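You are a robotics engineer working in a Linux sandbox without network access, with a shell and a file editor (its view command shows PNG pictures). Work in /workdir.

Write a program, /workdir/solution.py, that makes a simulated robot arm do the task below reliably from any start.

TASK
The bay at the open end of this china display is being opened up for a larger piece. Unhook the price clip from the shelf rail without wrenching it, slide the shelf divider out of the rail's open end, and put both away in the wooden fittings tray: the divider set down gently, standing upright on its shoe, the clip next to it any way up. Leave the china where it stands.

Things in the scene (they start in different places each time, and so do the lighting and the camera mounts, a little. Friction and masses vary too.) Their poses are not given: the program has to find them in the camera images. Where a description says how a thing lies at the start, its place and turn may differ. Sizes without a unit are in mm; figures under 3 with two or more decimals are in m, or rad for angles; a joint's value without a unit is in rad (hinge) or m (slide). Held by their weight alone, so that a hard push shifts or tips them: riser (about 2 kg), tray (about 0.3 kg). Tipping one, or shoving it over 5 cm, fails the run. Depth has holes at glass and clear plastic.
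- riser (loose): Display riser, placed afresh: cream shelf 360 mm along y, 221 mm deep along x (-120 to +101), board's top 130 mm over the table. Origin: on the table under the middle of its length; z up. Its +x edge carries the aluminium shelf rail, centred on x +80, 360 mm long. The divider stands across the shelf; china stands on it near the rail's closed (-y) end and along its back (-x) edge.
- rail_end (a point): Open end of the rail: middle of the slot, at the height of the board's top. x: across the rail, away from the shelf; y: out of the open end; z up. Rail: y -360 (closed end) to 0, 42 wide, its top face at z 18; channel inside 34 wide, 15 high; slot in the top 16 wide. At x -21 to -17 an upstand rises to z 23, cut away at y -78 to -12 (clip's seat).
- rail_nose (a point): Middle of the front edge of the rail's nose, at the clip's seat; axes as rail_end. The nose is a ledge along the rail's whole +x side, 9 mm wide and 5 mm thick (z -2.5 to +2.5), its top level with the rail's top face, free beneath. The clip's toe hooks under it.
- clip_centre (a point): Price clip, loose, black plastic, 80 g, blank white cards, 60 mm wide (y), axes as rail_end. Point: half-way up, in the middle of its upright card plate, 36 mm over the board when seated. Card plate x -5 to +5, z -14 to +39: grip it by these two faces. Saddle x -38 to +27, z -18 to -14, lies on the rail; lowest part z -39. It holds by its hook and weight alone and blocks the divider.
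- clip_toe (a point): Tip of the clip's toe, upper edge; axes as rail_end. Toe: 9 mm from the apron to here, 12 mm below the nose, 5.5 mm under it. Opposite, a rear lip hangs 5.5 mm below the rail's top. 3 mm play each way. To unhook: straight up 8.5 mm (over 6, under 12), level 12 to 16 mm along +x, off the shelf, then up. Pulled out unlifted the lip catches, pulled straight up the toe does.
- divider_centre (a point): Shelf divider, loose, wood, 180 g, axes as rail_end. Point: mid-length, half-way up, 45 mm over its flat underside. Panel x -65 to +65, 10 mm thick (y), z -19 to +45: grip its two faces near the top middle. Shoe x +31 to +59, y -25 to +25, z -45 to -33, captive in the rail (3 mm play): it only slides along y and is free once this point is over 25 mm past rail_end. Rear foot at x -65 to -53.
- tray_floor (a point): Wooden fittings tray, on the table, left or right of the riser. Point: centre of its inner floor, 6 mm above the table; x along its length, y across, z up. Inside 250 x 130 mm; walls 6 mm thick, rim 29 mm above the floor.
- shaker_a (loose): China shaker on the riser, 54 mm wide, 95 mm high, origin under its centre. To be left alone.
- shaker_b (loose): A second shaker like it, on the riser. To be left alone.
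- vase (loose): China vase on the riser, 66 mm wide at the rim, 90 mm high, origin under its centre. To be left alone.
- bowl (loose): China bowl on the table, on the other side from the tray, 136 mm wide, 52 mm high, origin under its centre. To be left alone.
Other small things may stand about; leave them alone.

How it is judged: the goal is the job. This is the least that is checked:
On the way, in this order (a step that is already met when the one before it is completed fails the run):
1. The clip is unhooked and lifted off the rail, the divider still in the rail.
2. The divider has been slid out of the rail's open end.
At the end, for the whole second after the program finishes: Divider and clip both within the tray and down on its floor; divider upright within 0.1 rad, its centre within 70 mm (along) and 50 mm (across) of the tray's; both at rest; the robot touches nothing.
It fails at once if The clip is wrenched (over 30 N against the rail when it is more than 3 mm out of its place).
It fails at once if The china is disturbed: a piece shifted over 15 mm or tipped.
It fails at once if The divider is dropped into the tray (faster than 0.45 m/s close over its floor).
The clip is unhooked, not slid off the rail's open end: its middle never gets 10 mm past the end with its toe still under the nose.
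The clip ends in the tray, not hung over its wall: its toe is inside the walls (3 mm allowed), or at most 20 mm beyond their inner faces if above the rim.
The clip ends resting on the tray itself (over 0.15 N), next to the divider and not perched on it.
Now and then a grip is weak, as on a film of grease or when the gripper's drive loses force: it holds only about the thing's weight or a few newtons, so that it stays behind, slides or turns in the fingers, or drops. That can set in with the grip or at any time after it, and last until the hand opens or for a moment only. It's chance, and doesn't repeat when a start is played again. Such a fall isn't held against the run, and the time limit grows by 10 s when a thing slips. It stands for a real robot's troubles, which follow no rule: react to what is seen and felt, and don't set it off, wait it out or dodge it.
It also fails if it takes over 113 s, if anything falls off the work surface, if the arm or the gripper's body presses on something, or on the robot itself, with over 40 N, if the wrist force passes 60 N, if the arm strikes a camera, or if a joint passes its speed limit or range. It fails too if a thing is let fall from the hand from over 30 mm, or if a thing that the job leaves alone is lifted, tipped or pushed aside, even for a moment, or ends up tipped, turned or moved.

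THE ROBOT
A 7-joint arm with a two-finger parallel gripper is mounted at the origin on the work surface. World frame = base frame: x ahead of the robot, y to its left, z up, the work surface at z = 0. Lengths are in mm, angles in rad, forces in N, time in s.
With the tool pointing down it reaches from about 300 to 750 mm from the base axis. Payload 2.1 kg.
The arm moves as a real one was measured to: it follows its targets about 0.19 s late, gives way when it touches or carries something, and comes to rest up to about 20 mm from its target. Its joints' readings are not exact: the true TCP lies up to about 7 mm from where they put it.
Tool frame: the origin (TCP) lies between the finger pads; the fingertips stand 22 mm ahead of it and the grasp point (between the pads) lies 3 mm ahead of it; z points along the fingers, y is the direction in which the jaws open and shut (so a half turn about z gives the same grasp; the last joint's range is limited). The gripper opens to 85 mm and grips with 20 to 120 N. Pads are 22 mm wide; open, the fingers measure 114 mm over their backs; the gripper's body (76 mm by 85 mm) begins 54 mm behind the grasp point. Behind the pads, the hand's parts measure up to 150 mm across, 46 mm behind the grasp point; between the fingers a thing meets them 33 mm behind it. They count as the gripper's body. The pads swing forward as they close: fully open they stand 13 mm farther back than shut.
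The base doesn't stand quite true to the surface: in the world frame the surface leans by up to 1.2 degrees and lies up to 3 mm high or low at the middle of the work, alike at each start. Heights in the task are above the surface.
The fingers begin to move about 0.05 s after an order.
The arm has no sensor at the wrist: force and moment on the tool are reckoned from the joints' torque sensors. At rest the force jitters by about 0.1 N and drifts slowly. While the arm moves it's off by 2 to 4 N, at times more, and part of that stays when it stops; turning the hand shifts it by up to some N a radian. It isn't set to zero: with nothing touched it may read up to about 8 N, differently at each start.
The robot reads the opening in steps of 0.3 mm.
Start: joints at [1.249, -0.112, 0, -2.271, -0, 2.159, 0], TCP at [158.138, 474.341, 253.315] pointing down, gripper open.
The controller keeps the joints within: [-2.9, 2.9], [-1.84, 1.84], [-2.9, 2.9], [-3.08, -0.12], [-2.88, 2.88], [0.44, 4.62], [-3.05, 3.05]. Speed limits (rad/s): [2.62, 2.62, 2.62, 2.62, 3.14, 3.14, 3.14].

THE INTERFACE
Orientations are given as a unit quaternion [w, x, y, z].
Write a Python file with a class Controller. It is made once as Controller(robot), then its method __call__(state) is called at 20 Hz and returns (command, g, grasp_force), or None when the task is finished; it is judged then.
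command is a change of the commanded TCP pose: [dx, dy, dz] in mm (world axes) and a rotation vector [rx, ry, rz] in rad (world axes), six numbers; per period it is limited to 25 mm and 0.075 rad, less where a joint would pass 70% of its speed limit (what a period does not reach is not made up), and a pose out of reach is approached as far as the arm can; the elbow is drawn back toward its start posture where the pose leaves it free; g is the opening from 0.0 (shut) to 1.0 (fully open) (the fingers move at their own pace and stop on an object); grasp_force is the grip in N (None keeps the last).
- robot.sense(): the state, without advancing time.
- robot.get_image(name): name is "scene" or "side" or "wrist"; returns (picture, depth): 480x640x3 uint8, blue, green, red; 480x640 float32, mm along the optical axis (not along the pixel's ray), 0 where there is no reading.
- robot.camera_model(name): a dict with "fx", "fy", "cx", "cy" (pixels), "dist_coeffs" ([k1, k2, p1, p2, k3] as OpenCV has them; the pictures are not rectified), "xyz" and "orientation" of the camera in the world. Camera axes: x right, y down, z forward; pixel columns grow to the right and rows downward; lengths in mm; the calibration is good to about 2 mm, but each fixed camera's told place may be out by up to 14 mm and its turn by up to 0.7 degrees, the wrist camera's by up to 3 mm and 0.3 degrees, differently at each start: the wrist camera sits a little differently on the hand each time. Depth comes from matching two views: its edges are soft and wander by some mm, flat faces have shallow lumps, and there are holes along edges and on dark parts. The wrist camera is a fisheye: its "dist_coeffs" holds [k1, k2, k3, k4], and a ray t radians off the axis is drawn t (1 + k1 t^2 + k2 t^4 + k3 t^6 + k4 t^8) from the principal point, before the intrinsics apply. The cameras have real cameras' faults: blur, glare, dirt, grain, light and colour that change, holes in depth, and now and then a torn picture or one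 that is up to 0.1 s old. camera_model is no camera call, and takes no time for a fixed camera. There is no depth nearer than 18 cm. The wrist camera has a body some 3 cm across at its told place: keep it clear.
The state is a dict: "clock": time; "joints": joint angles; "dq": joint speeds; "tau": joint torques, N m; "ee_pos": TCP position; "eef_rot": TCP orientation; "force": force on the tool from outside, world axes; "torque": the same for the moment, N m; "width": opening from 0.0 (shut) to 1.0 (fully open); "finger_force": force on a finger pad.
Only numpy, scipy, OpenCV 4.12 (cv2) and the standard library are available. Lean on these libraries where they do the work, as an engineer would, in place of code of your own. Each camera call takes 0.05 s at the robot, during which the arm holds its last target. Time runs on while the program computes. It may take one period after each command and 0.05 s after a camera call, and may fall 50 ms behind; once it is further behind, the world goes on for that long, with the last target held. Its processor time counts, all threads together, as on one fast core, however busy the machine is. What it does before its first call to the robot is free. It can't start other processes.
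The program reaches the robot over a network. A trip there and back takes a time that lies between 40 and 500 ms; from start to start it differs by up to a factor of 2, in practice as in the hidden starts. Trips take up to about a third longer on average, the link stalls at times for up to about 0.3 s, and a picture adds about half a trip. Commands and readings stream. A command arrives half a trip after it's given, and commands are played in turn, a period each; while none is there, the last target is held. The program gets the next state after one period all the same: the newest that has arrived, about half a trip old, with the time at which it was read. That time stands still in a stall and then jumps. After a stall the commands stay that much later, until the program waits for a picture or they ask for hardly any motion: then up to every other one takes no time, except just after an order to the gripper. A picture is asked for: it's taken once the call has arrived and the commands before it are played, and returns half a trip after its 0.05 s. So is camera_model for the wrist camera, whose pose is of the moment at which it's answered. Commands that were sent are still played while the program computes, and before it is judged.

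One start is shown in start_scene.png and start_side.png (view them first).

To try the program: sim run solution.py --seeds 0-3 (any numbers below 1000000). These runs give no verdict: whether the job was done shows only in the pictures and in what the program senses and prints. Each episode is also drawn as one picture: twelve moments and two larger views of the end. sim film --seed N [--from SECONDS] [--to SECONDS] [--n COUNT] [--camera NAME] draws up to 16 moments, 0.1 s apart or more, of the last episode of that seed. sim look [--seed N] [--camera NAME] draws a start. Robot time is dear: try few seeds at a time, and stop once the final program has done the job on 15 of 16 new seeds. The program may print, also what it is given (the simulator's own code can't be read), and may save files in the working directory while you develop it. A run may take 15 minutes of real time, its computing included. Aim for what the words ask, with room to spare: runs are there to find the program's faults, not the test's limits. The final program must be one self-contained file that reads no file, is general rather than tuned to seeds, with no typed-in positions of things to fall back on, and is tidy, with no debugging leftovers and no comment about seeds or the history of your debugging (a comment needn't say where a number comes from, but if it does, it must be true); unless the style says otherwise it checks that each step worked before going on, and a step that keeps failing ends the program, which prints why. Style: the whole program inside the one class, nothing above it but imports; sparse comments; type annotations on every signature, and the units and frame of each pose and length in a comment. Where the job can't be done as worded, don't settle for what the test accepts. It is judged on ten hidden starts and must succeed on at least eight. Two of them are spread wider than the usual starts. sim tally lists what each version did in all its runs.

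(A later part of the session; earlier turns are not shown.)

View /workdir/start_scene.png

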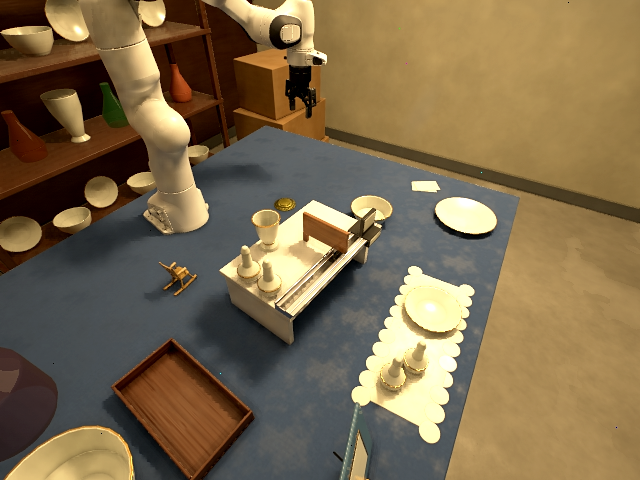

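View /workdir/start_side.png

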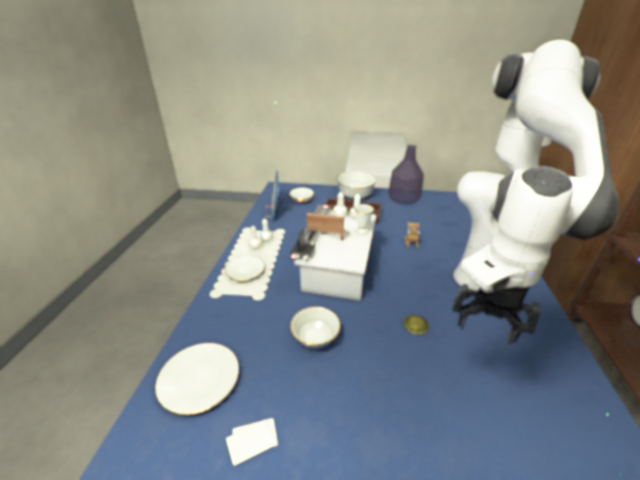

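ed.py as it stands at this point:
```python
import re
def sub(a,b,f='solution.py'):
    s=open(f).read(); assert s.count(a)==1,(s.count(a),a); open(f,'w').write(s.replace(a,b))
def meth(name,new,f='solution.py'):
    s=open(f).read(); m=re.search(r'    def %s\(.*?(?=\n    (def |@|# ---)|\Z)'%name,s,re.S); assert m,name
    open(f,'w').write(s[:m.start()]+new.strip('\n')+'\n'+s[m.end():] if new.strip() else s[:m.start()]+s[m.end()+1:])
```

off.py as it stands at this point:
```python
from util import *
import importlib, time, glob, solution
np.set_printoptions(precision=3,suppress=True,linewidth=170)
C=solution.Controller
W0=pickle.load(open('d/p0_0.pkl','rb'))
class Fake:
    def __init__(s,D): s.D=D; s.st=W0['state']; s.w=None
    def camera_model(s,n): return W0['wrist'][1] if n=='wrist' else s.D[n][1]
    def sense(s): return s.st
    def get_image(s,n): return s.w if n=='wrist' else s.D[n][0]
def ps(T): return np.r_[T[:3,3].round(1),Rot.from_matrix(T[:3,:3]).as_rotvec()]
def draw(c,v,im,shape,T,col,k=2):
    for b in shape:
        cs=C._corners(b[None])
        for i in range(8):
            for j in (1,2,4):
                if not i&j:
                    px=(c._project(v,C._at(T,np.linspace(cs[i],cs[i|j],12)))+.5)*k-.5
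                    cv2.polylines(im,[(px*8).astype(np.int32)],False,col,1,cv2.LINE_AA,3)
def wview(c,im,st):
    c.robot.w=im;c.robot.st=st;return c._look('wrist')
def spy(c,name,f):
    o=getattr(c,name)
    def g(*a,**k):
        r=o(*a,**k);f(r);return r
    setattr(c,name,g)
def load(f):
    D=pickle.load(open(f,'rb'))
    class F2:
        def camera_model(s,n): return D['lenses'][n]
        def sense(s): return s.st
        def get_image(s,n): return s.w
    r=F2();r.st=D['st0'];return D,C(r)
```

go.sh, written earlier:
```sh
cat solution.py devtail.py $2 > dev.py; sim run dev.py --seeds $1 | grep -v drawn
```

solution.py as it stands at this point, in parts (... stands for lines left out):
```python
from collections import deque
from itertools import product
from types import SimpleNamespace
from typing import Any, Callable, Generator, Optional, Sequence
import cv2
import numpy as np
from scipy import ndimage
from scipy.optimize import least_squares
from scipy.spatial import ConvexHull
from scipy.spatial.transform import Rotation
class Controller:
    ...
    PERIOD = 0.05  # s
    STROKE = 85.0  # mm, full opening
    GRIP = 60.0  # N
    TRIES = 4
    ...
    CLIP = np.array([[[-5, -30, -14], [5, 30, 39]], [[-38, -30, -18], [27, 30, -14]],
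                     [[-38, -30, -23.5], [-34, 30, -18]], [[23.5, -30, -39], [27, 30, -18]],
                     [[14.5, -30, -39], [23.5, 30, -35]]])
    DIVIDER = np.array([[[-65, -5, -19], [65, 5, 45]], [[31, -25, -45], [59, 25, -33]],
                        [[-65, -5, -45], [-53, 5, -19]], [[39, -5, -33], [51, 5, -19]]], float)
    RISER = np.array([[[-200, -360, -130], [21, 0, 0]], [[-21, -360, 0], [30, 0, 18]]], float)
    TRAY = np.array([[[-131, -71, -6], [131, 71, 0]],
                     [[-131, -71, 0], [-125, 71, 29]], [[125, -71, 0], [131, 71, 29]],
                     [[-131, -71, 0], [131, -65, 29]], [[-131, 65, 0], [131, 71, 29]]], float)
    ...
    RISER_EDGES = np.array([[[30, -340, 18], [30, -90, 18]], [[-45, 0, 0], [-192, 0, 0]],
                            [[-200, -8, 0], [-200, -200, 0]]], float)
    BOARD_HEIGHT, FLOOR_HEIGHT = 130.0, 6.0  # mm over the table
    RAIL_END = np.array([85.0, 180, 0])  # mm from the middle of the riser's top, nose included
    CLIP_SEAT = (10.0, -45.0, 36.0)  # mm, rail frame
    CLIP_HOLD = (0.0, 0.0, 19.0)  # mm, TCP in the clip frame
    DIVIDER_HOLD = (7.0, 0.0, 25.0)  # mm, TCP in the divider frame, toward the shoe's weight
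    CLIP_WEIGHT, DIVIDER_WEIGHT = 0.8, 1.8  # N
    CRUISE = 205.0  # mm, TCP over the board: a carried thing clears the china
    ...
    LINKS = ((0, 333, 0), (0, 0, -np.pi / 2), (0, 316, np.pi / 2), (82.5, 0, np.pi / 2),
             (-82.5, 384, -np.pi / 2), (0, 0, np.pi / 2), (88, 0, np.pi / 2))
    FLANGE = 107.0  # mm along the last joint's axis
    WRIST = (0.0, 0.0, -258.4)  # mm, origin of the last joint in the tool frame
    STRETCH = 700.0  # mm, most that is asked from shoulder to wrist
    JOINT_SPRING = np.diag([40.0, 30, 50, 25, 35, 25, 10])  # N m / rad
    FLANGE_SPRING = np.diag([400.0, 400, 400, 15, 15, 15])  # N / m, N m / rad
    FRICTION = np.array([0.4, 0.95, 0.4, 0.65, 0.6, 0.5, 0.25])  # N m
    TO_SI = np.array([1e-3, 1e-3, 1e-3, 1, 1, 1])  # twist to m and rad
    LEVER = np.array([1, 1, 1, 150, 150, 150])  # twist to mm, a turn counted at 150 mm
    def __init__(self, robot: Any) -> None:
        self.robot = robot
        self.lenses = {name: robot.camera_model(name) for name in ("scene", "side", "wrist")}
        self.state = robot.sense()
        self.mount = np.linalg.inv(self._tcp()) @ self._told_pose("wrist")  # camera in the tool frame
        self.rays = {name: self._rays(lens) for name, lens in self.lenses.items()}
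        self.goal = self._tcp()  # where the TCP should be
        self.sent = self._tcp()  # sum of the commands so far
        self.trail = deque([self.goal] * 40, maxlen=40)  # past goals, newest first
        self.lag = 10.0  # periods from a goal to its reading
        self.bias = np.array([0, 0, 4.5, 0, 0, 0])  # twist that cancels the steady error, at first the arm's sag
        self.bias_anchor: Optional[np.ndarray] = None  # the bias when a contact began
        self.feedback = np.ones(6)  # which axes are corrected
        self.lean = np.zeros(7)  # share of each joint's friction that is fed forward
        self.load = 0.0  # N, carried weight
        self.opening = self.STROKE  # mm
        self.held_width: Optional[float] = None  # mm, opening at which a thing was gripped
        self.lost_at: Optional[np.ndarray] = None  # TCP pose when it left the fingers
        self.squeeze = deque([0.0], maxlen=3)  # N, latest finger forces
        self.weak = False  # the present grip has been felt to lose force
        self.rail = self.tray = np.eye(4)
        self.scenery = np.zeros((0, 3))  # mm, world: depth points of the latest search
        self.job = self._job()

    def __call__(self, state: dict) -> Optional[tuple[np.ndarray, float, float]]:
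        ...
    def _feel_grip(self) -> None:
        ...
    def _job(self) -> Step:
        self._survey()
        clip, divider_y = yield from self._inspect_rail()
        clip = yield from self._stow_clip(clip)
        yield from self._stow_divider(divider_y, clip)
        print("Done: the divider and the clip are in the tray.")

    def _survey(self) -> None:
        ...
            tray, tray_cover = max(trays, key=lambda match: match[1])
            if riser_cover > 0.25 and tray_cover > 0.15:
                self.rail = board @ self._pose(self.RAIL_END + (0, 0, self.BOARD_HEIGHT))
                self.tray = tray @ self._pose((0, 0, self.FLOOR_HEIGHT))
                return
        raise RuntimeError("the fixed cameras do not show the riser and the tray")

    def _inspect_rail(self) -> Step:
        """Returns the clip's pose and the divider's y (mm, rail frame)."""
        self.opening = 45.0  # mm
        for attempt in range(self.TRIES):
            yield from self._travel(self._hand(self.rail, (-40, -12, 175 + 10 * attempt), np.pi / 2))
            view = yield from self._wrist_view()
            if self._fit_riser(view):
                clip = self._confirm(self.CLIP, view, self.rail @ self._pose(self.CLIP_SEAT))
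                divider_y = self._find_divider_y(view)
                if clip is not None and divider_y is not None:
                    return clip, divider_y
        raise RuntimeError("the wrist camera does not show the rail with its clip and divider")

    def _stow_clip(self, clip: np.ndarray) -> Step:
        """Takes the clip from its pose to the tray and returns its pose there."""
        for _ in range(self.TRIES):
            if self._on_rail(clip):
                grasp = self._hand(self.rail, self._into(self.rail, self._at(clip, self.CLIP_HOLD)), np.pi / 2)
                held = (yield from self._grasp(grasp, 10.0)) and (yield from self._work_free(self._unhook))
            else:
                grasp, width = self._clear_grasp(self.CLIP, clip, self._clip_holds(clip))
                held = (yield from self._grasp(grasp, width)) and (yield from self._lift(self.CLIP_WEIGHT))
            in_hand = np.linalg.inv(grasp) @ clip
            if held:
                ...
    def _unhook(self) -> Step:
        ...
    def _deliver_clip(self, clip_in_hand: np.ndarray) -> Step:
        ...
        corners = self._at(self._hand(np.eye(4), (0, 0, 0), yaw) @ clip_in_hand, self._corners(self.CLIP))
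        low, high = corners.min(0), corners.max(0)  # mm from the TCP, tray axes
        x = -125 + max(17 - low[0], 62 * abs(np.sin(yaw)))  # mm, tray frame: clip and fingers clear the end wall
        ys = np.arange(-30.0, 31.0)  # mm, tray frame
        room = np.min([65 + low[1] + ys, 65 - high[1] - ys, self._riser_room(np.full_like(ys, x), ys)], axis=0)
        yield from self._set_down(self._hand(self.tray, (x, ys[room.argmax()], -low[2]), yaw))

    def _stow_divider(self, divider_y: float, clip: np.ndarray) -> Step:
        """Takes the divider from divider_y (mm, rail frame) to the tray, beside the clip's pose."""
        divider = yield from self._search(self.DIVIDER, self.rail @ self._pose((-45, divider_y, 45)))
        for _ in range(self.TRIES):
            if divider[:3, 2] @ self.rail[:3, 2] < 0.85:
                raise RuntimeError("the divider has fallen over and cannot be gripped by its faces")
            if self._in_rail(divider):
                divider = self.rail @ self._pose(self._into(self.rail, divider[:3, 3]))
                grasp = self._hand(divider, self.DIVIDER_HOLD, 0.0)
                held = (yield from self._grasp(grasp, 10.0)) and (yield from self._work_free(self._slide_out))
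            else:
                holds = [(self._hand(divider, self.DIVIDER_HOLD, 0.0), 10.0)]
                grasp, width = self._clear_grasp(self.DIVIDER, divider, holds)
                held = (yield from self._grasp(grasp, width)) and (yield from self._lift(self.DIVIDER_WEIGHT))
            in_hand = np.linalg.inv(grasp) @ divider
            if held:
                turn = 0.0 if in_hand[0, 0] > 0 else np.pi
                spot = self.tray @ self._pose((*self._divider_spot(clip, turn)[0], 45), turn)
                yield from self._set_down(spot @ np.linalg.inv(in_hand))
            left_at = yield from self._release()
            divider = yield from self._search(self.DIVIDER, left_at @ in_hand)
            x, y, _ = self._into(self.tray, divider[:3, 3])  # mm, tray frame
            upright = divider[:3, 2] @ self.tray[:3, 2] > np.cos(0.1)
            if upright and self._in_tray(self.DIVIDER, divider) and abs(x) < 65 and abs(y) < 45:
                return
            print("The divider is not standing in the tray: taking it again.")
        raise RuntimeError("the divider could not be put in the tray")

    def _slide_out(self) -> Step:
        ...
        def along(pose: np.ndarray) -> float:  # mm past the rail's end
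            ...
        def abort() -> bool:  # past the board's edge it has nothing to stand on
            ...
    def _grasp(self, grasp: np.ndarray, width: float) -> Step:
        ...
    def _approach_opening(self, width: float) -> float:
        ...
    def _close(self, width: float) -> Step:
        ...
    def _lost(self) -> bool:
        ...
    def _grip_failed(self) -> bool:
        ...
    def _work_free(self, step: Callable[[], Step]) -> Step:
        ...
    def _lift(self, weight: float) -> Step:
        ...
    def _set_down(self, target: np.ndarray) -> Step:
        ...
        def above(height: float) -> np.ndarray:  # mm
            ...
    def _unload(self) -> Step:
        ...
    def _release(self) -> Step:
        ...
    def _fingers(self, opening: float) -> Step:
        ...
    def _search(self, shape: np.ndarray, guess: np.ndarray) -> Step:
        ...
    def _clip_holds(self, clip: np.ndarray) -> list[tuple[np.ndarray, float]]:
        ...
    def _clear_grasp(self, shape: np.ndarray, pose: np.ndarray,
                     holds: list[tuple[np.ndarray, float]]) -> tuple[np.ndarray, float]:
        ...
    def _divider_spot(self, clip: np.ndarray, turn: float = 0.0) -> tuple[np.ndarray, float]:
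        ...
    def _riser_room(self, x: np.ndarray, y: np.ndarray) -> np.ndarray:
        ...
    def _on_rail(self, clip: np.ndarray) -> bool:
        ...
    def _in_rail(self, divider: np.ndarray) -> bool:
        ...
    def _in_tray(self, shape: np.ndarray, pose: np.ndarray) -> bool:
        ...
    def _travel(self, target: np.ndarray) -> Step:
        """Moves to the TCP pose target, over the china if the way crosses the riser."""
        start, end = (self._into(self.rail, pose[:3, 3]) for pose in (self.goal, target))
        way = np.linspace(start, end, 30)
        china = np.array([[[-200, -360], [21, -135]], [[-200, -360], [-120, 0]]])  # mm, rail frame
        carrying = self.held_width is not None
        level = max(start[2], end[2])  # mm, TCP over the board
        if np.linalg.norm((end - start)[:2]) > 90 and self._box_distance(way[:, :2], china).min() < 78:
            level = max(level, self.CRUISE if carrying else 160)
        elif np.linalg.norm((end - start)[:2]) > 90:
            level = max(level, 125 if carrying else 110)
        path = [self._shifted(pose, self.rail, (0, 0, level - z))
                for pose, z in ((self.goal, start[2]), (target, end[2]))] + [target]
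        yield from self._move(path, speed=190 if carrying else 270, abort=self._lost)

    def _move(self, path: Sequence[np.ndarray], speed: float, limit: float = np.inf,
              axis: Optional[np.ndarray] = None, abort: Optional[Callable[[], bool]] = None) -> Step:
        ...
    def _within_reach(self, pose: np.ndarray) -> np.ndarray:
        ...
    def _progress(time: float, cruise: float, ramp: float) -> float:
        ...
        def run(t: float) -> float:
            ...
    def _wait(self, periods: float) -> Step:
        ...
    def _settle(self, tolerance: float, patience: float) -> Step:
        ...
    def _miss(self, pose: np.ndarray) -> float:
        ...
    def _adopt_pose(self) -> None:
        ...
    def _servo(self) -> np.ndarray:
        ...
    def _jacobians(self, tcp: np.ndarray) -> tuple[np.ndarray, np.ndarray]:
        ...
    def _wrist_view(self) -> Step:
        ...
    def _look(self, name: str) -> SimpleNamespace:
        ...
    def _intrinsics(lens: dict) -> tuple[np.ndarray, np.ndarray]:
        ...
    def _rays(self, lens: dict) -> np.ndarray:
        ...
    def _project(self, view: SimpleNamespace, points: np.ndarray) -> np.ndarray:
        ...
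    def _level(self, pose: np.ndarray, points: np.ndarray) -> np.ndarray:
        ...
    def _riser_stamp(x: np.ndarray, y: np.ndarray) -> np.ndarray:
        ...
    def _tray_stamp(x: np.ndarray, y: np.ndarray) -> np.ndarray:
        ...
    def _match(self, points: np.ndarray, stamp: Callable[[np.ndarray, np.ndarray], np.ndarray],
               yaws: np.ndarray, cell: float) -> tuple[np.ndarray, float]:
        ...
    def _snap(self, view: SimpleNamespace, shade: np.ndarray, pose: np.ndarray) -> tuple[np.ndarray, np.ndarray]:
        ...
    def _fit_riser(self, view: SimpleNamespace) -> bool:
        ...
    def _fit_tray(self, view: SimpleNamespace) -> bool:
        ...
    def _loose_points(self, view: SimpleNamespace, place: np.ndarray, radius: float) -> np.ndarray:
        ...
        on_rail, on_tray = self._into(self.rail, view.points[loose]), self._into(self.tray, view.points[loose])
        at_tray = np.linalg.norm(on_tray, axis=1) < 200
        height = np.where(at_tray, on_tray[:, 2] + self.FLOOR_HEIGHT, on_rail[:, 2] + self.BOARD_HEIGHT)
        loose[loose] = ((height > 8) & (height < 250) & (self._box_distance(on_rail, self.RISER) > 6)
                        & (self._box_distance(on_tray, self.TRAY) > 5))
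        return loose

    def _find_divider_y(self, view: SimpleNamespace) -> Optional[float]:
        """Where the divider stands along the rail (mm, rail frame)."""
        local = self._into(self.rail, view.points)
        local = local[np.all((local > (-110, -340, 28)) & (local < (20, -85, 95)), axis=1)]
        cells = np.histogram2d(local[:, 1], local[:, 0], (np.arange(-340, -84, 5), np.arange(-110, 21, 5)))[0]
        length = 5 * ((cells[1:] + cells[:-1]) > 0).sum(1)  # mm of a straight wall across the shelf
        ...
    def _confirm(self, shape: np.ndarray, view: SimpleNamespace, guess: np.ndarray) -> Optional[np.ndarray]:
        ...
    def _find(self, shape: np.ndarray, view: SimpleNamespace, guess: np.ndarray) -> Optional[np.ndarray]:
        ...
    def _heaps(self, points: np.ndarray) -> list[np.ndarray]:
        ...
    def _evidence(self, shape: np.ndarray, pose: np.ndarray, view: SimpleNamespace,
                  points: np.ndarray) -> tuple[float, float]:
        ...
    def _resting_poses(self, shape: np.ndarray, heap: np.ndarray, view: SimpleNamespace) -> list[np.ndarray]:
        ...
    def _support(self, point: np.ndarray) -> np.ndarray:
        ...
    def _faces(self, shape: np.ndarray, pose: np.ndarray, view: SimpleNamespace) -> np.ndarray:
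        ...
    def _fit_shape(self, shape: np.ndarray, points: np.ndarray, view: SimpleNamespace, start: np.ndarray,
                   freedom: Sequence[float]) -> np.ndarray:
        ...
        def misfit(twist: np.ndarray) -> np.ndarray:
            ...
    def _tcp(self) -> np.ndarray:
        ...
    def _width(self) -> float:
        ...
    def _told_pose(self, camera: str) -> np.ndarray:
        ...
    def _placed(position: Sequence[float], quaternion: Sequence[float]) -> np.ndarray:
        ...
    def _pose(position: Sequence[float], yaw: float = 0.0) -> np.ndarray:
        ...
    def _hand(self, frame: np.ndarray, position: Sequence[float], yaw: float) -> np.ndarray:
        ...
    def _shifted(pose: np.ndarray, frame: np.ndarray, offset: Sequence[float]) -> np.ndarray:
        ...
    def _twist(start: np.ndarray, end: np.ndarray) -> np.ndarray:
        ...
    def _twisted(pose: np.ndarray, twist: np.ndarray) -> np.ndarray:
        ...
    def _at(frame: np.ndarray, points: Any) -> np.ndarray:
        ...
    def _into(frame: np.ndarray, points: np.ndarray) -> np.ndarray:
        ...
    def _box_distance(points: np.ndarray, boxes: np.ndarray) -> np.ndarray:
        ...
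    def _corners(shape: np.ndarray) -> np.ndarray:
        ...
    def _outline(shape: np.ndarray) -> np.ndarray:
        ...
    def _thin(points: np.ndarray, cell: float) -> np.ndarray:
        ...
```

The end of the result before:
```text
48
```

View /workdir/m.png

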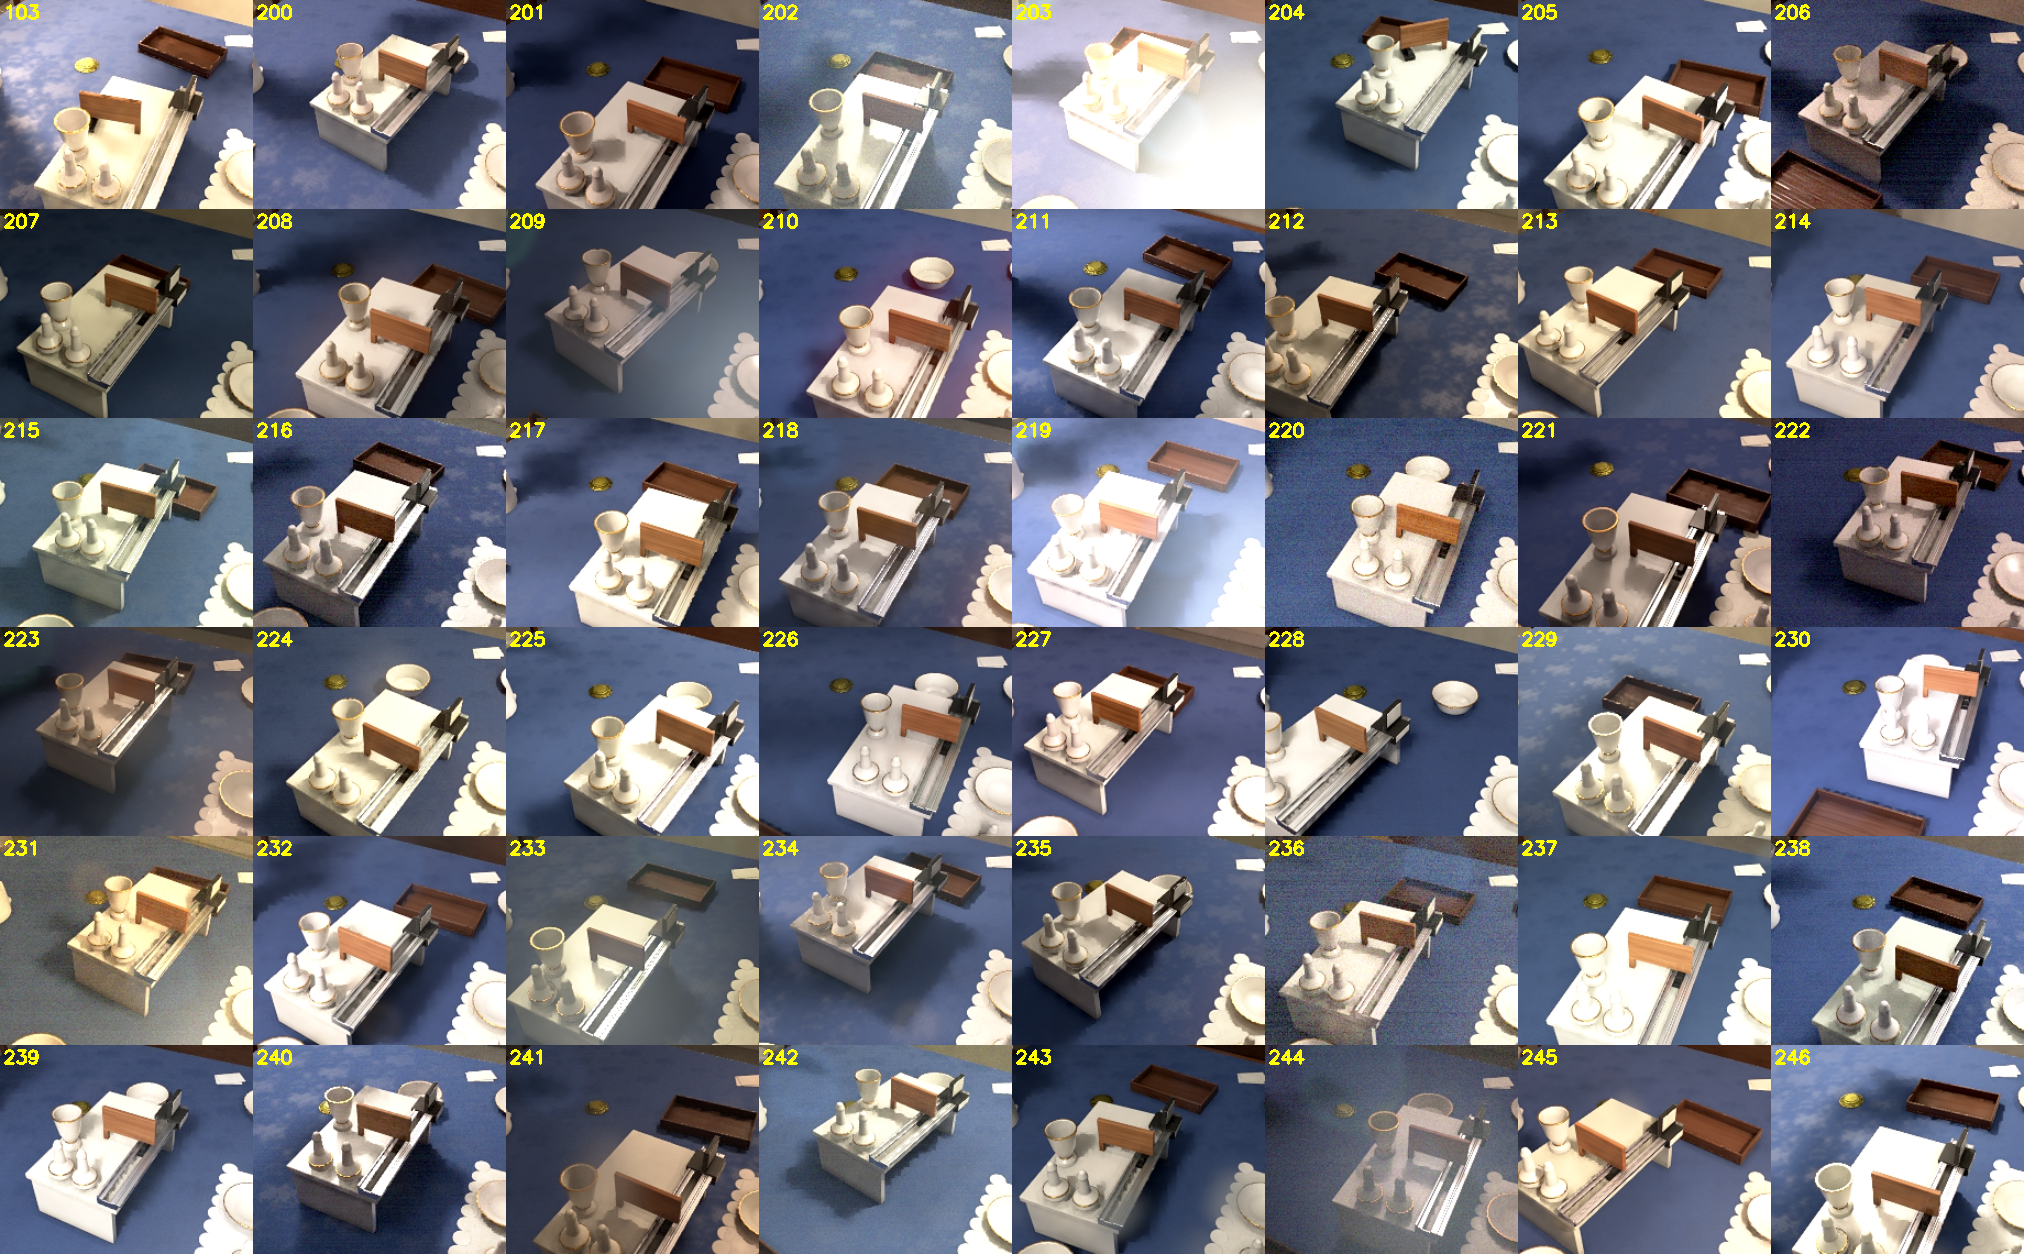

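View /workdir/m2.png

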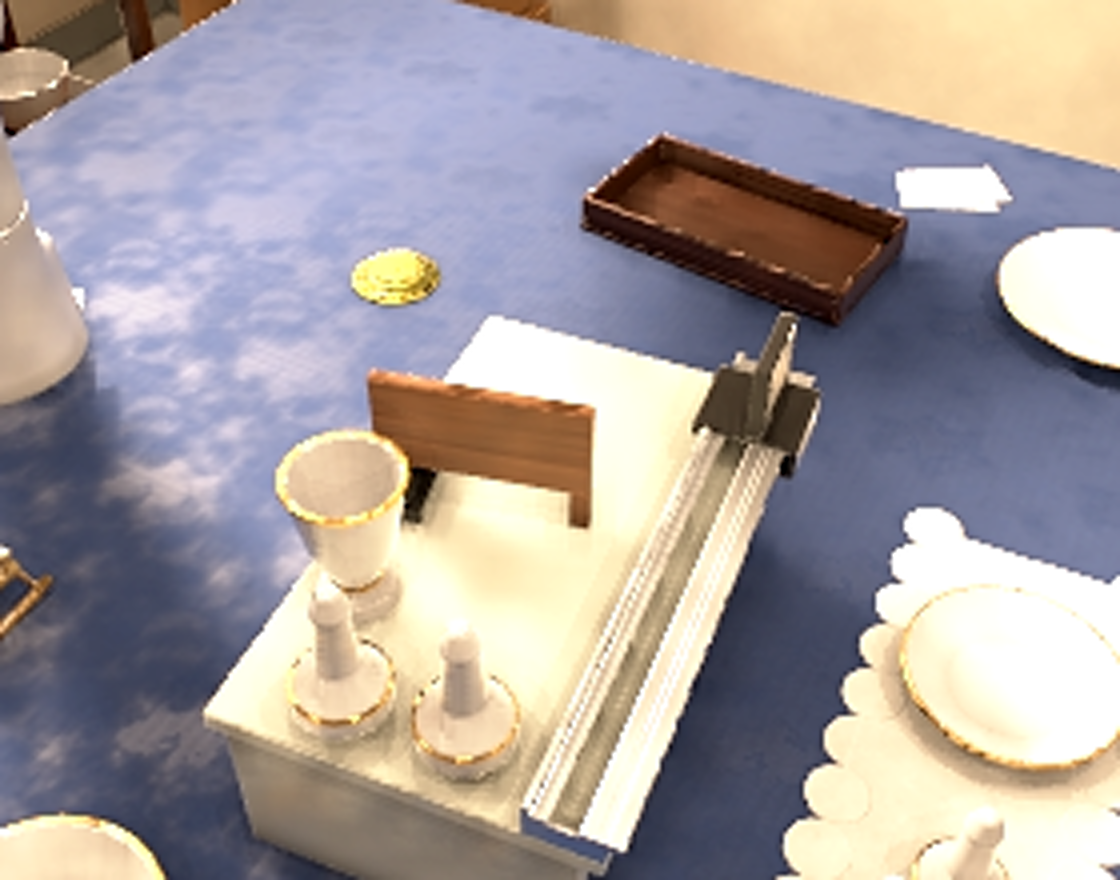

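```bash
cd /workdir; python3 - <<'E'
from ed import *
sub("clip, divider_y = yield from self._inspect_rail()","clip, divider = yield from self._inspect_rail()")
sub("self._stow_divider(divider_y, clip)","self._stow_divider(divider, clip)")
meth('_inspect_rail','''
    def _inspect_rail(self) -> Step:
        """Returns the clip's pose and the pose at which to look for the divider."""
        self.opening = 45.0  # mm
        for attempt in range(self.TRIES):
            yield from self._travel(self._hand(self.rail, (-40, -12, 175 + 10 * attempt), np.pi / 2))
            view = yield from self._wrist_view()
            if self._fit_riser(view):
                clip = self._confirm(self.CLIP, view, self.rail @ self._pose(self.CLIP_SEAT))
                if clip is not None:
                    break
        else:
            raise RuntimeError("the wrist camera does not show the rail with its clip")
        divider = self._find_divider_in_rail(view)
        if divider is None:
            self.tall = self.RISER[..., :2]
            divider = self.rail @ self._pose((*-self.RAIL_END[:2], 45))  # the middle of the shelf
        return clip, divider
''')
meth('_find_divider_y','''
    def _find_divider_in_rail(self, view: SimpleNamespace) -> Optional[np.ndarray]:
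        """The divider's pose if it is seen standing in the rail, or None."""
        local = self._into(self.rail, view.points)
        local = local[np.all((local > (-110, -340, 28)) & (local < (20, -85, 95)), axis=1)]  # mm, rail frame
        cells = np.histogram2d(local[:, 1], local[:, 0], (np.arange(-340, -84, 5), np.arange(-110, 21, 5)))[0]
        length = 5 * ((cells[1:] + cells[:-1]) > 0).sum(1)  # mm of a straight wall across the shelf
        divider = self._confirm(self.DIVIDER, view, self.rail @ self._pose((-45, -340 + 5 * length.argmax(), 45)))
        return divider if divider is not None and self._in_rail(divider) else None
''')
sub('''divider_y: float, clip: np.ndarray) -> Step:
        """Takes the divider from divider_y (mm, rail frame) to the tray, beside the clip's pose."""
        divider = yield from self._search(self.DIVIDER, self.rail @ self._pose((-45, divider_y, 45)))
''','''guess: np.ndarray, clip: np.ndarray) -> Step:
        """Takes the divider from about the pose guess to the tray, beside the clip's pose."""
        divider = yield from self._search(self.DIVIDER, guess)
        if not self._in_rail(divider):
            print("The divider is not in the rail, so it cannot be slid out: lifting it from where it stands.")
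''')
sub("""        china = np.array([[[-200, -360], [21, -135]], [[-200, -360], [-120, 0]]])  # mm, rail frame
""","")
sub("self._box_distance(way[:, :2], china)","self._box_distance(way[:, :2], self.tall)")
sub("        self.scenery = np.zeros","""        # Parts of the shelf where tall things may stand, as flat boxes (mm, rail frame).
        self.tall = np.array([[[-200, -360], [21, -135]], [[-200, -360], [-120, 0]]])
        self.scenery = np.zeros""")
E
cat > t6.py <<'E'
from off import *
for f in sorted(glob.glob('d/r_*')):
    D,c=load(f);w=[w for w in D['w'] if w['name']=='wrist'][0];v=wview(c,w['im'],w['st']);c.rail,c.tray=w['fits'][0][1],w['tray']
    ev=[];spy(c,'_evidence',lambda r:ev.append(np.round(r,2)));T=c._find_divider_in_rail(v);print(None if T is None else ps(np.linalg.inv(c.rail)@T),ev)
E
python3 t6.py; sh go.sh 103; sh go.sh 204
```

```text
[ -46.5   -150.9     44.2      0.007   -0.       0.002] [array([0.95, 0.06])]
[ -45.9   -182.2     43.2      0.      -0.005    0.007] [array([0.95, 0.04])]
None [array([0.93, 0.6 ])]
[ -44.9   -222.      44.1      0.005    0.002    0.005] [array([0.93, 0.05])]
[ -46.    -150.6     43.3     -0.004   -0.002    0.001] [array([0.96, 0.04])]
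[ -45.    -216.2     44.      -0.002   -0.006    0.011] [array([0.93, 0.04])]
[ -45.4   -184.1     43.9     -0.002    0.004    0.003] [array([0.95, 0.04])]
[ -45.3   -175.2     44.       0.001    0.006    0.004] [array([0.95, 0.04])]
[ -45.4   -214.8     44.2      0.002   -0.005    0.004] [array([0.95, 0.07])]
[ -46.    -153.3     43.7     -0.001    0.002    0.   ] [array([0.95, 0.03])]
[ -45.    -189.9     44.2     -0.001    0.007    0.008] [array([0.96, 0.04])]
[ -44.    -192.1     44.       0.006    0.005    0.002] [array([0.94, 0.03])]
[ -46.7   -188.1     42.7     -0.004   -0.005    0.006] [array([0.93, 0.07])]
[ -45.7   -151.3     43.4      0.001   -0.004    0.001] [array([0.94, 0.04])]
[ -43.9   -161.1     44.4      0.003   -0.003    0.002] [array([0.95, 0.03])]
[ -45.6   -178.3     44.1      0.003   -0.004    0.003] [array([0.94, 0.05])]
[ -47.6   -178.4     44.3      0.006   -0.003    0.001] [array([0.95, 0.07])]
[ -44.5   -161.1     43.      -0.003   -0.002    0.002] [array([0.98, 0.02])]
[ -46.1   -151.3     43.4      0.      -0.002    0.002] [array([0.95, 0.03])]
seed 103: ran (59.33 s, 1.91 s of it while the program computed)
  peaks (forces smoothed over 0.04 s; joint_speed as a share of its limit): {'wrist_N': 6.6, 'joint_speed': 0.37}
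  printed:
      5.2 riser True [622.2, 114.8, 133.8, -0.006, 0.002, 0.096] [1.0, 1.0, 0.93]
      5.2 confirm CLIP [9.4, -45.5, 36.3, -0.005, 0.002, 0.004] [(0.94, 0.0)]
      5.2 confirm DIVIDER None [(0.94, 0.62)]
      20.7 tray True [486.6, 449.4, 11.3, -0.001, -0.007, -0.11]
      32.6 tray True [486.4, 449.4, 10.9, -0.001, -0.006, -0.114]
      32.6 confirm CLIP None [(0.49, 0.45)]
      32.6 find CLIP [-73.4, 1.5, 33.6, -0.23, -0.225, -1.561] [(0.93, 0.02), (0.93, 0.02)]
      36.8 riser True [626.4, 112.3, 132.4, -0.01, 0.002, 0.093] [0.6, 1.0, 0.9]
      36.8 confirm DIVIDER None [(0.94, 0.33)]
      36.8 find DIVIDER [-127.0, -169.3, 45.1, -0.007, 0.008, -2.985] [(0.91, 0.04), (0.91, 0.04)]
    The divider is not in the rail, so it cannot be slid out: lifting it from where it stands.
      57.7 tray True [487.5, 450.4, 12.8, -0.0, -0.007, -0.116]
      57.7 confirm DIVIDER [41.9, -18.2, 44.8, -0.006, 0.005, -3.135] [(0.89, 0.07)]
    Done: the divider and the clip are in the tray.
    log d/r_1075950186.pkl lag 10.5
1 run
seed 204: ran (57.81 s, 1.98 s of it while the program computed)
  peaks (forces smoothed over 0.04 s; joint_speed as a share of its limit): {'wrist_N': 7.95, 'joint_speed': 0.37}
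  printed:
      4.8 riser True [648.4, 289.4, 133.0, -0.001, -0.002, -0.092] [1.0, 1.0, 0.97]
      4.8 confirm CLIP [9.6, -45.0, 35.6, -0.001, 0.001, -0.01] [(0.97, 0.01)]
      4.8 confirm DIVIDER None [(0.39, 0.76)]
      20.8 tray True [377.8, 436.1, 10.6, -0.001, -0.006, 0.04]
      32.4 tray True [377.5, 435.8, 10.0, -0.001, -0.005, 0.038]
      32.4 confirm CLIP None [(0.51, 0.53)]
      32.4 find CLIP [-73.5, -0.4, 33.8, -0.217, -0.232, -1.569] [(0.93, 0.01), (0.93, 0.01)]
      35.9 riser True [649.3, 285.5, 131.7, -0.008, -0.002, -0.092] [0.63, 1.0, 1.0]
      35.9 confirm DIVIDER None [(0.83, 0.94)]
      35.9 find DIVIDER [-111.6, -86.9, 44.7, 0.043, -0.099, -2.31] [(0.91, 0.11), (0.91, 0.11)]
    The divider is not in the rail, so it cannot be slid out: lifting it from where it stands.
      56.3 tray True [378.3, 436.1, 10.9, -0.001, -0.005, 0.039]
      56.3 confirm DIVIDER [45.9, -22.5, 45.3, -0.009, -0.013, 3.134] [(0.9, 0.05)]
    Done: the divider and the clip are in the tray.
    log d/r_1253053123.pkl lag 10.1
1 run
```

```bash
cd /workdir; python3 - <<'E'
from ed import *
sub("""            if divider[:3, 2] @ self.rail[:3, 2] < 0.85:
                raise RuntimeError("the divider has fallen over and cannot be gripped by its faces")
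            if self._in_rail(divider):
                divider = self.rail @ self._pose(self._into(self.rail, divider[:3, 3]))
""","""            local = np.linalg.inv(self.rail) @ divider  # rail frame
            if local[2, 2] < 0.85:
                raise RuntimeError("the divider has fallen over and cannot be gripped by its faces")
            if self._in_rail(divider):
                divider = self.rail @ self._pose(local[:3, 3])
""")
sub("""            else:
                holds = [""","""            else:
                if local[2, 2] > 0.99:  # standing flat: what tilt is seen is noise
                    divider = self.rail @ self._pose(local[:3, 3], np.arctan2(local[1, 0], local[0, 0]))
                holds = [""")
E
awk 'length>120{print FNR}' solution.py; sim run solution.py --seeds 300-307 | grep -v drawn
```

```text
seed 300: ran (62.55 s, 1.91 s of it while the program computed)
  peaks (forces smoothed over 0.04 s; joint_speed as a share of its limit): {'wrist_N': 8.98, 'joint_speed': 0.25}
  printed:
    Done: the divider and the clip are in the tray.
seed 301: ran (61.28 s, 2.14 s of it while the program computed)
  peaks (forces smoothed over 0.04 s; joint_speed as a share of its limit): {'wrist_N': 10.39, 'joint_speed': 0.28}
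  printed:
    Done: the divider and the clip are in the tray.
seed 302: ran (56.27 s, 1.9 s of it while the program computed)
  peaks (forces smoothed over 0.04 s; joint_speed as a share of its limit): {'wrist_N': 7.35, 'joint_speed': 0.44}
  printed:
    The grip on the clip went weak.
    The grip on the divider went weak.
    Done: the divider and the clip are in the tray.
seed 303: ran (57.11 s, 1.97 s of it while the program computed)
  peaks (forces smoothed over 0.04 s; joint_speed as a share of its limit): {'wrist_N': 9.88, 'joint_speed': 0.45}
  printed:
    Done: the divider and the clip are in the tray.
seed 304: ran (65.51 s, 1.12 s of it while the program computed)
  peaks (forces smoothed over 0.04 s; joint_speed as a share of its limit): {'wrist_N': 11.17, 'joint_speed': 0.27}
  printed:
    Done: the divider and the clip are in the tray.
seed 305: ran (59.52 s, 2.05 s of it while the program computed)
  peaks (forces smoothed over 0.04 s; joint_speed as a share of its limit): {'wrist_N': 6.55, 'joint_speed': 0.44}
  printed:
    The grip on the divider went weak.
    Done: the divider and the clip are in the tray.
seed 306: ran (53.78 s, 1.82 s of it while the program computed)
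  peaks (forces smoothed over 0.04 s; joint_speed as a share of its limit): {'wrist_N': 8.81, 'joint_speed': 0.41}
  printed:
    Done: the divider and the clip are in the tray.
seed 307: ran (56.13 s, 1.52 s of it while the program computed)
  peaks (forces smoothed over 0.04 s; joint_speed as a share of its limit): {'wrist_N': 6.89, 'joint_speed': 0.42}
  printed:
    The grip on the clip went weak.
    Done: the divider and the clip are in the tray.
8 run
```

```bash
cd /workdir; sim run solution.py --seeds 308-315 | grep -v drawn; python3 -c "
import cv2,numpy as np,glob,os
I=[]
for s in range(300,316):
    f=max(glob.glob(f'pics/film_*_{s}.png'),key=os.path.getmtime);a=cv2.imread(f)
    i=np.hstack([cv2.resize(a[0:225,0:300][50:200,90:260],(255,225)),cv2.resize(a[450:675,900:1200][50:200,90:260],(255,225)),cv2.resize(a[740:980,150:470],(300,225))]);cv2.putText(i,str(s),(3,18),0,.6,(0,255,255),2);I.append(i)
cv2.imwrite('m.png',np.vstack([np.hstack(I[k:k+2]) for k in range(0,16,2)]))"; sim tally
```

View /workdir/m.png

```text
seed 308: ran (63.4 s, 1.65 s of it while the program computed)
  peaks (forces smoothed over 0.04 s; joint_speed as a share of its limit): {'wrist_N': 9.49, 'joint_speed': 0.35}
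  printed:
    The grip on the divider went weak.
    Done: the divider and the clip are in the tray.
seed 309: ran (61.88 s, 1.32 s of it while the program computed)
  peaks (forces smoothed over 0.04 s; joint_speed as a share of its limit): {'wrist_N': 8.36, 'joint_speed': 0.33}
  printed:
    Done: the divider and the clip are in the tray.
seed 310: ran (56.44 s, 1.7 s of it while the program computed)
  peaks (forces smoothed over 0.04 s; joint_speed as a share of its limit): {'wrist_N': 8.36, 'joint_speed': 0.4}
  printed:
    Done: the divider and the clip are in the tray.
seed 311: ran (60.24 s, 1.76 s of it while the program computed)
  peaks (forces smoothed over 0.04 s; joint_speed as a share of its limit): {'wrist_N': 7.51, 'joint_speed': 0.37}
  printed:
    Done: the divider and the clip are in the tray.
seed 312: ran (58.25 s, 1.87 s of it while the program computed)
  peaks (forces smoothed over 0.04 s; joint_speed as a share of its limit): {'wrist_N': 9.48, 'joint_speed': 0.29}
  printed:
    Done: the divider and the clip are in the tray.
seed 313: ran (63.43 s, 1.68 s of it while the program computed)
  peaks (forces smoothed over 0.04 s; joint_speed as a share of its limit): {'wrist_N': 8.8, 'joint_speed': 0.24}
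  printed:
    Done: the divider and the clip are in the tray.
seed 314: ran (63.33 s, 1.72 s of it while the program computed)
  peaks (forces smoothed over 0.04 s; joint_speed as a share of its limit): {'wrist_N': 9.09, 'joint_speed': 0.24}
  printed:
    The grip on the clip went weak.
    Done: the divider and the clip are in the tray.
seed 315: ran (68.21 s, 1.6 s of it while the program computed)
  peaks (forces smoothed over 0.04 s; joint_speed as a share of its limit): {'wrist_N': 8.76, 'joint_speed': 0.34}
  printed:
    The grip on the divider went weak.
    The grip on the divider went weak.
    Done: the divider and the clip are in the tray.
8 run
versions 1-2: 2 runs
version 3, probe0.py: 12 runs, on seeds 2-13; peak wrist force 0 N, highest fall 0 mm, largest shift of a thing to be left alone 0 mm
version 4, dev.py: 1 runs, on seeds 1; peak wrist force 8 N, highest fall 0 mm, largest shift of a thing to be left alone 0 mm
version 5, dev.py: 5 runs, on seeds 2-6; peak wrist force 10 N, highest fall 0 mm, largest shift of a thing to be left alone 0 mm
version 6, dev.py: 4 runs, on seeds 7-10; peak wrist force 9 N, highest fall 13 mm, largest shift of a thing to be left alone 0 mm
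version 7, dev.py: 3 runs, on seeds 11-13; peak wrist force 3 N, highest fall 200 mm, largest shift of a thing to be left alone 0 mm
version 8, dev.py: 3 runs, on seeds 11-13; peak wrist force 9 N, highest fall 233 mm, largest shift of a thing to be left alone 0 mm
version 9, dev.py: 3 runs, on seeds 11-13; peak wrist force 17 N, highest fall 168 mm, largest shift of a thing to be left alone 2 mm
version 10, dev.py: 2 runs, on seeds 14-15; peak wrist force 17 N, highest fall 1 mm, largest shift of a thing to be left alone 0 mm
version 11, solution.py: 8 runs, on seeds 100-107; peak wrist force 10 N, highest fall 0 mm, largest shift of a thing to be left alone 0 mm
version 12, dev.py: 1 runs, on seeds 103; peak wrist force 2 N, highest fall 0 mm, largest shift of a thing to be left alone 0 mm
version 13, dev.py: 2 runs, on seeds 103,204; peak wrist force 8 N, highest fall 0 mm, largest shift of a thing to be left alone 0 mm
version 14, solution.py as it stands: 16 runs, on seeds 300-315; peak wrist force 11 N, highest fall 0 mm, largest shift of a thing to be left alone 0 mm
```

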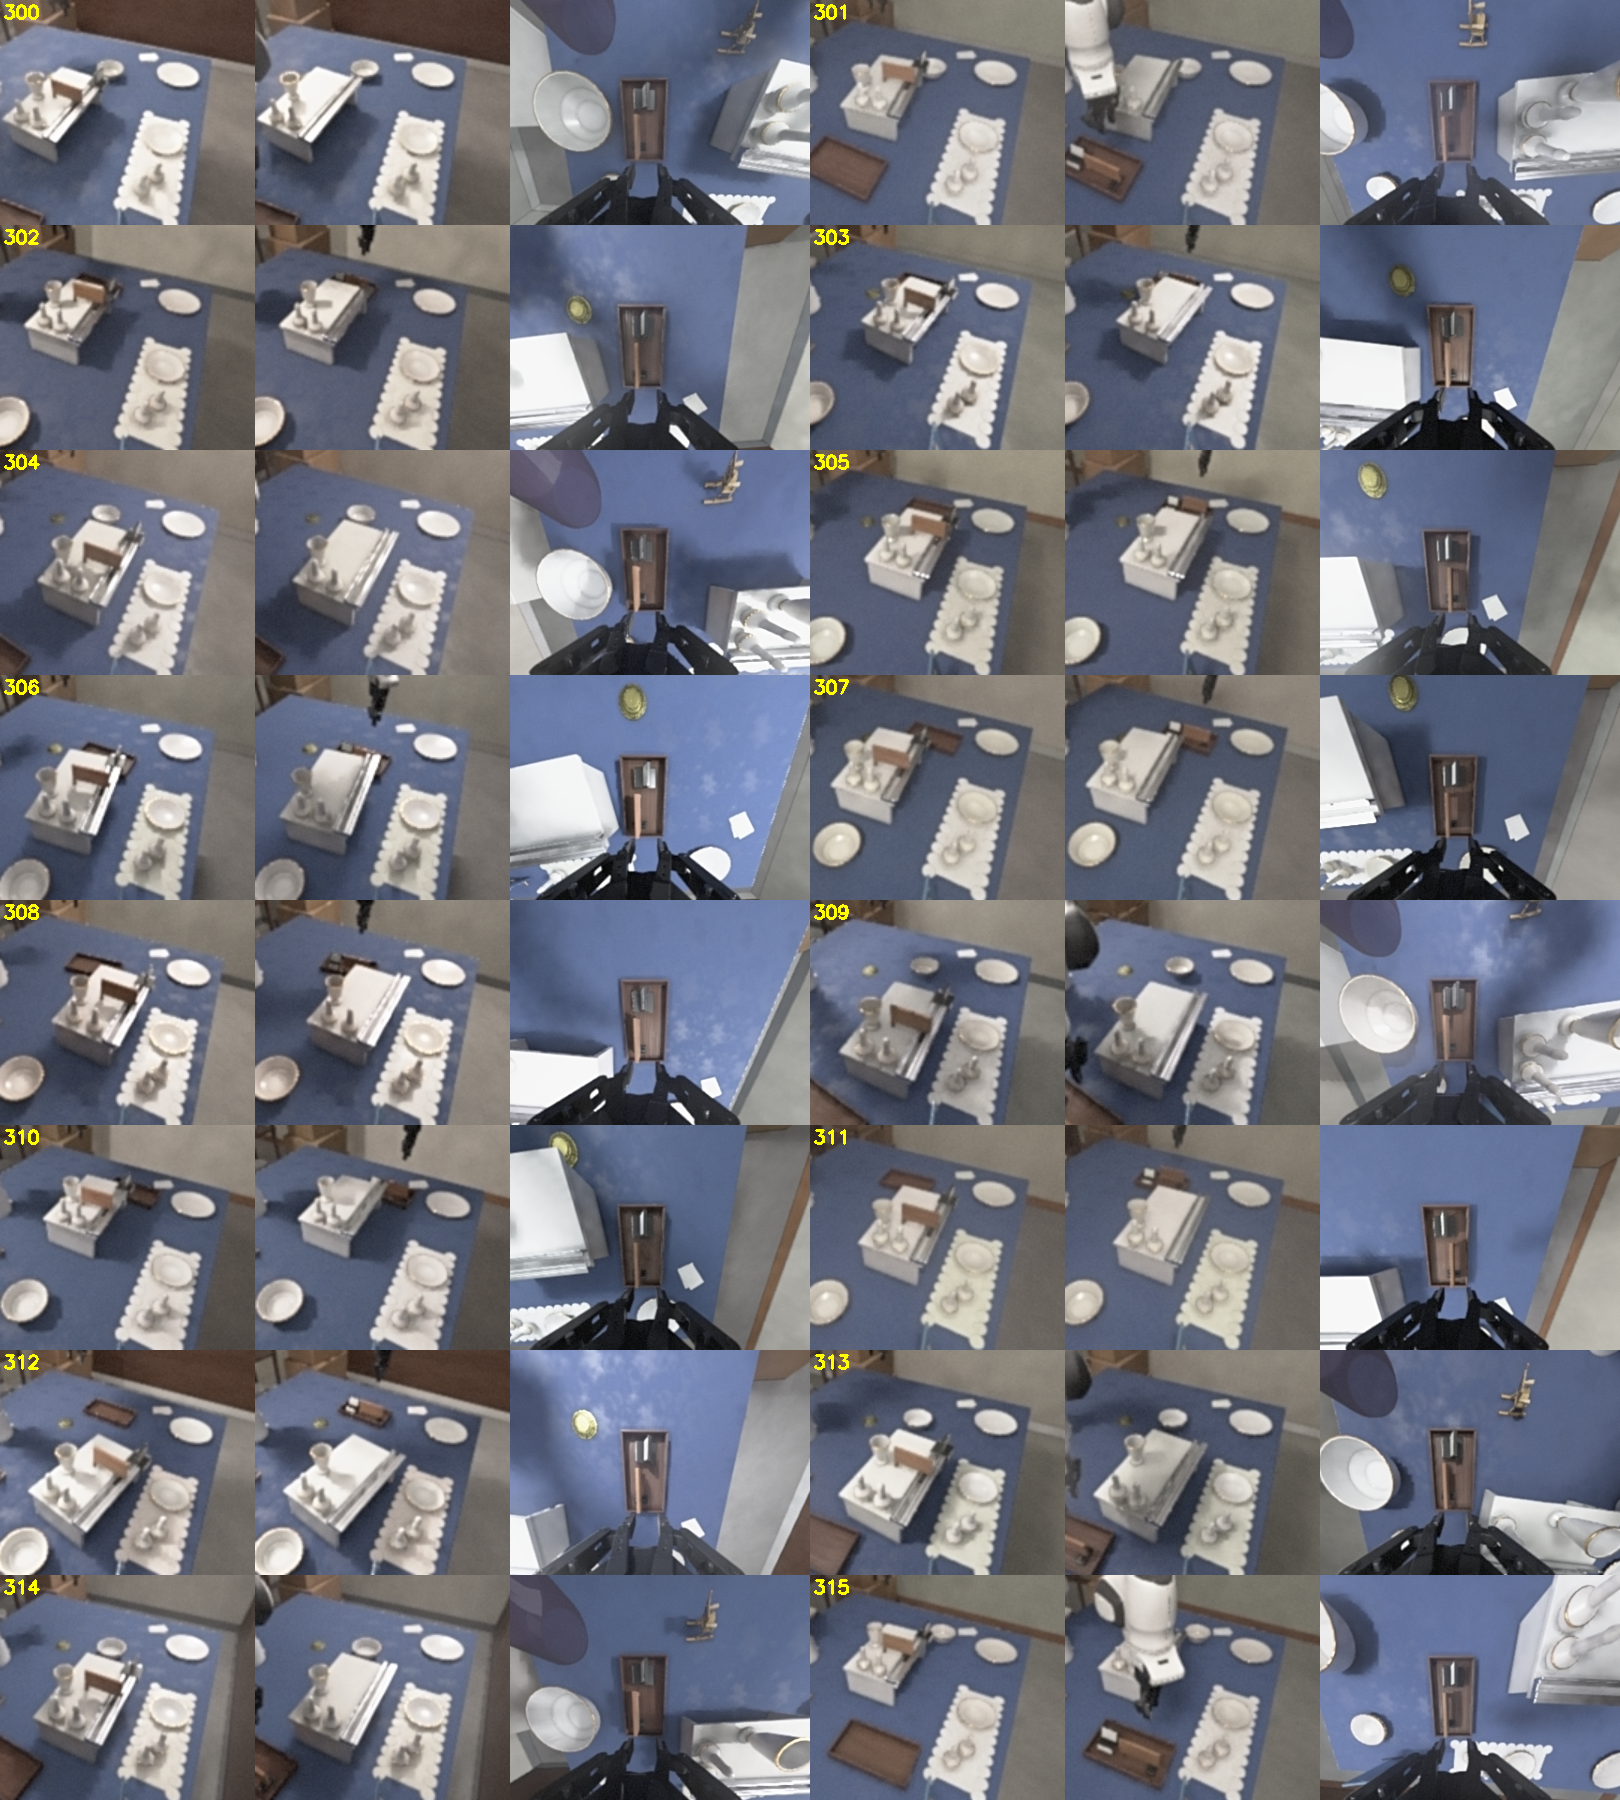

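```bash
cd /workdir; cat > t7.py <<'E'
from off import *
import ast
T=ast.parse(open('solution.py').read());print({type(n).__name__ for n in T.body})
print('unannotated:',[f.name for f in ast.walk(T) if isinstance(f,ast.FunctionDef) and (f.returns is None or any(a.annotation is None and a.arg!='self' for a in f.args.args))])
src=open('solution.py').read();print('unused:',[f.name for f in ast.walk(T) if isinstance(f,ast.FunctionDef) and src.count(f.name)<2 and not f.name.startswith('__')])
D,c=load('d/r_1253053123.pkl');w=[w for w in D['w'] if w['name']=='wrist'][3];v=wview(c,w['im'],w['st']);c.rail,c.tray=w['fits'][0][1],w['tray'];c.scenery=v.points[v.sharp]
def search(s,g): return w['fits'][-1][1]; yield
def grasp(g,wd): print('grasp',ps(np.linalg.inv(c.rail)@g@np.diag([1,-1,-1,1])),wd); yield
c._search,c._grasp=search,grasp;next(c._stow_divider(np.eye(4),np.eye(4)))
E
python3 t7.py; grep -niE "seed|debug|open\(" solution.py; mkdir -p dev; mv *.py *.sh m*.png looks.txt d dev/; mv dev/solution.py .; rm -rf __pycache__; ls; sim tally | tail -1
```

```text
{'Import', 'ImportFrom', 'ClassDef'}
unannotated: []
unused: []
The divider is not in the rail, so it cannot be slid out: lifting it from where it stands.
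grasp [-116.4   -92.1    69.7     0.     -0.      0.83] 10.0
dev
pics
solution.py
start_scene.png
start_side.png
version 14, solution.py as it stands: 16 runs, on seeds 300-315; peak wrist force 11 N, highest fall 0 mm, largest shift of a thing to be left alone 0 mm
```

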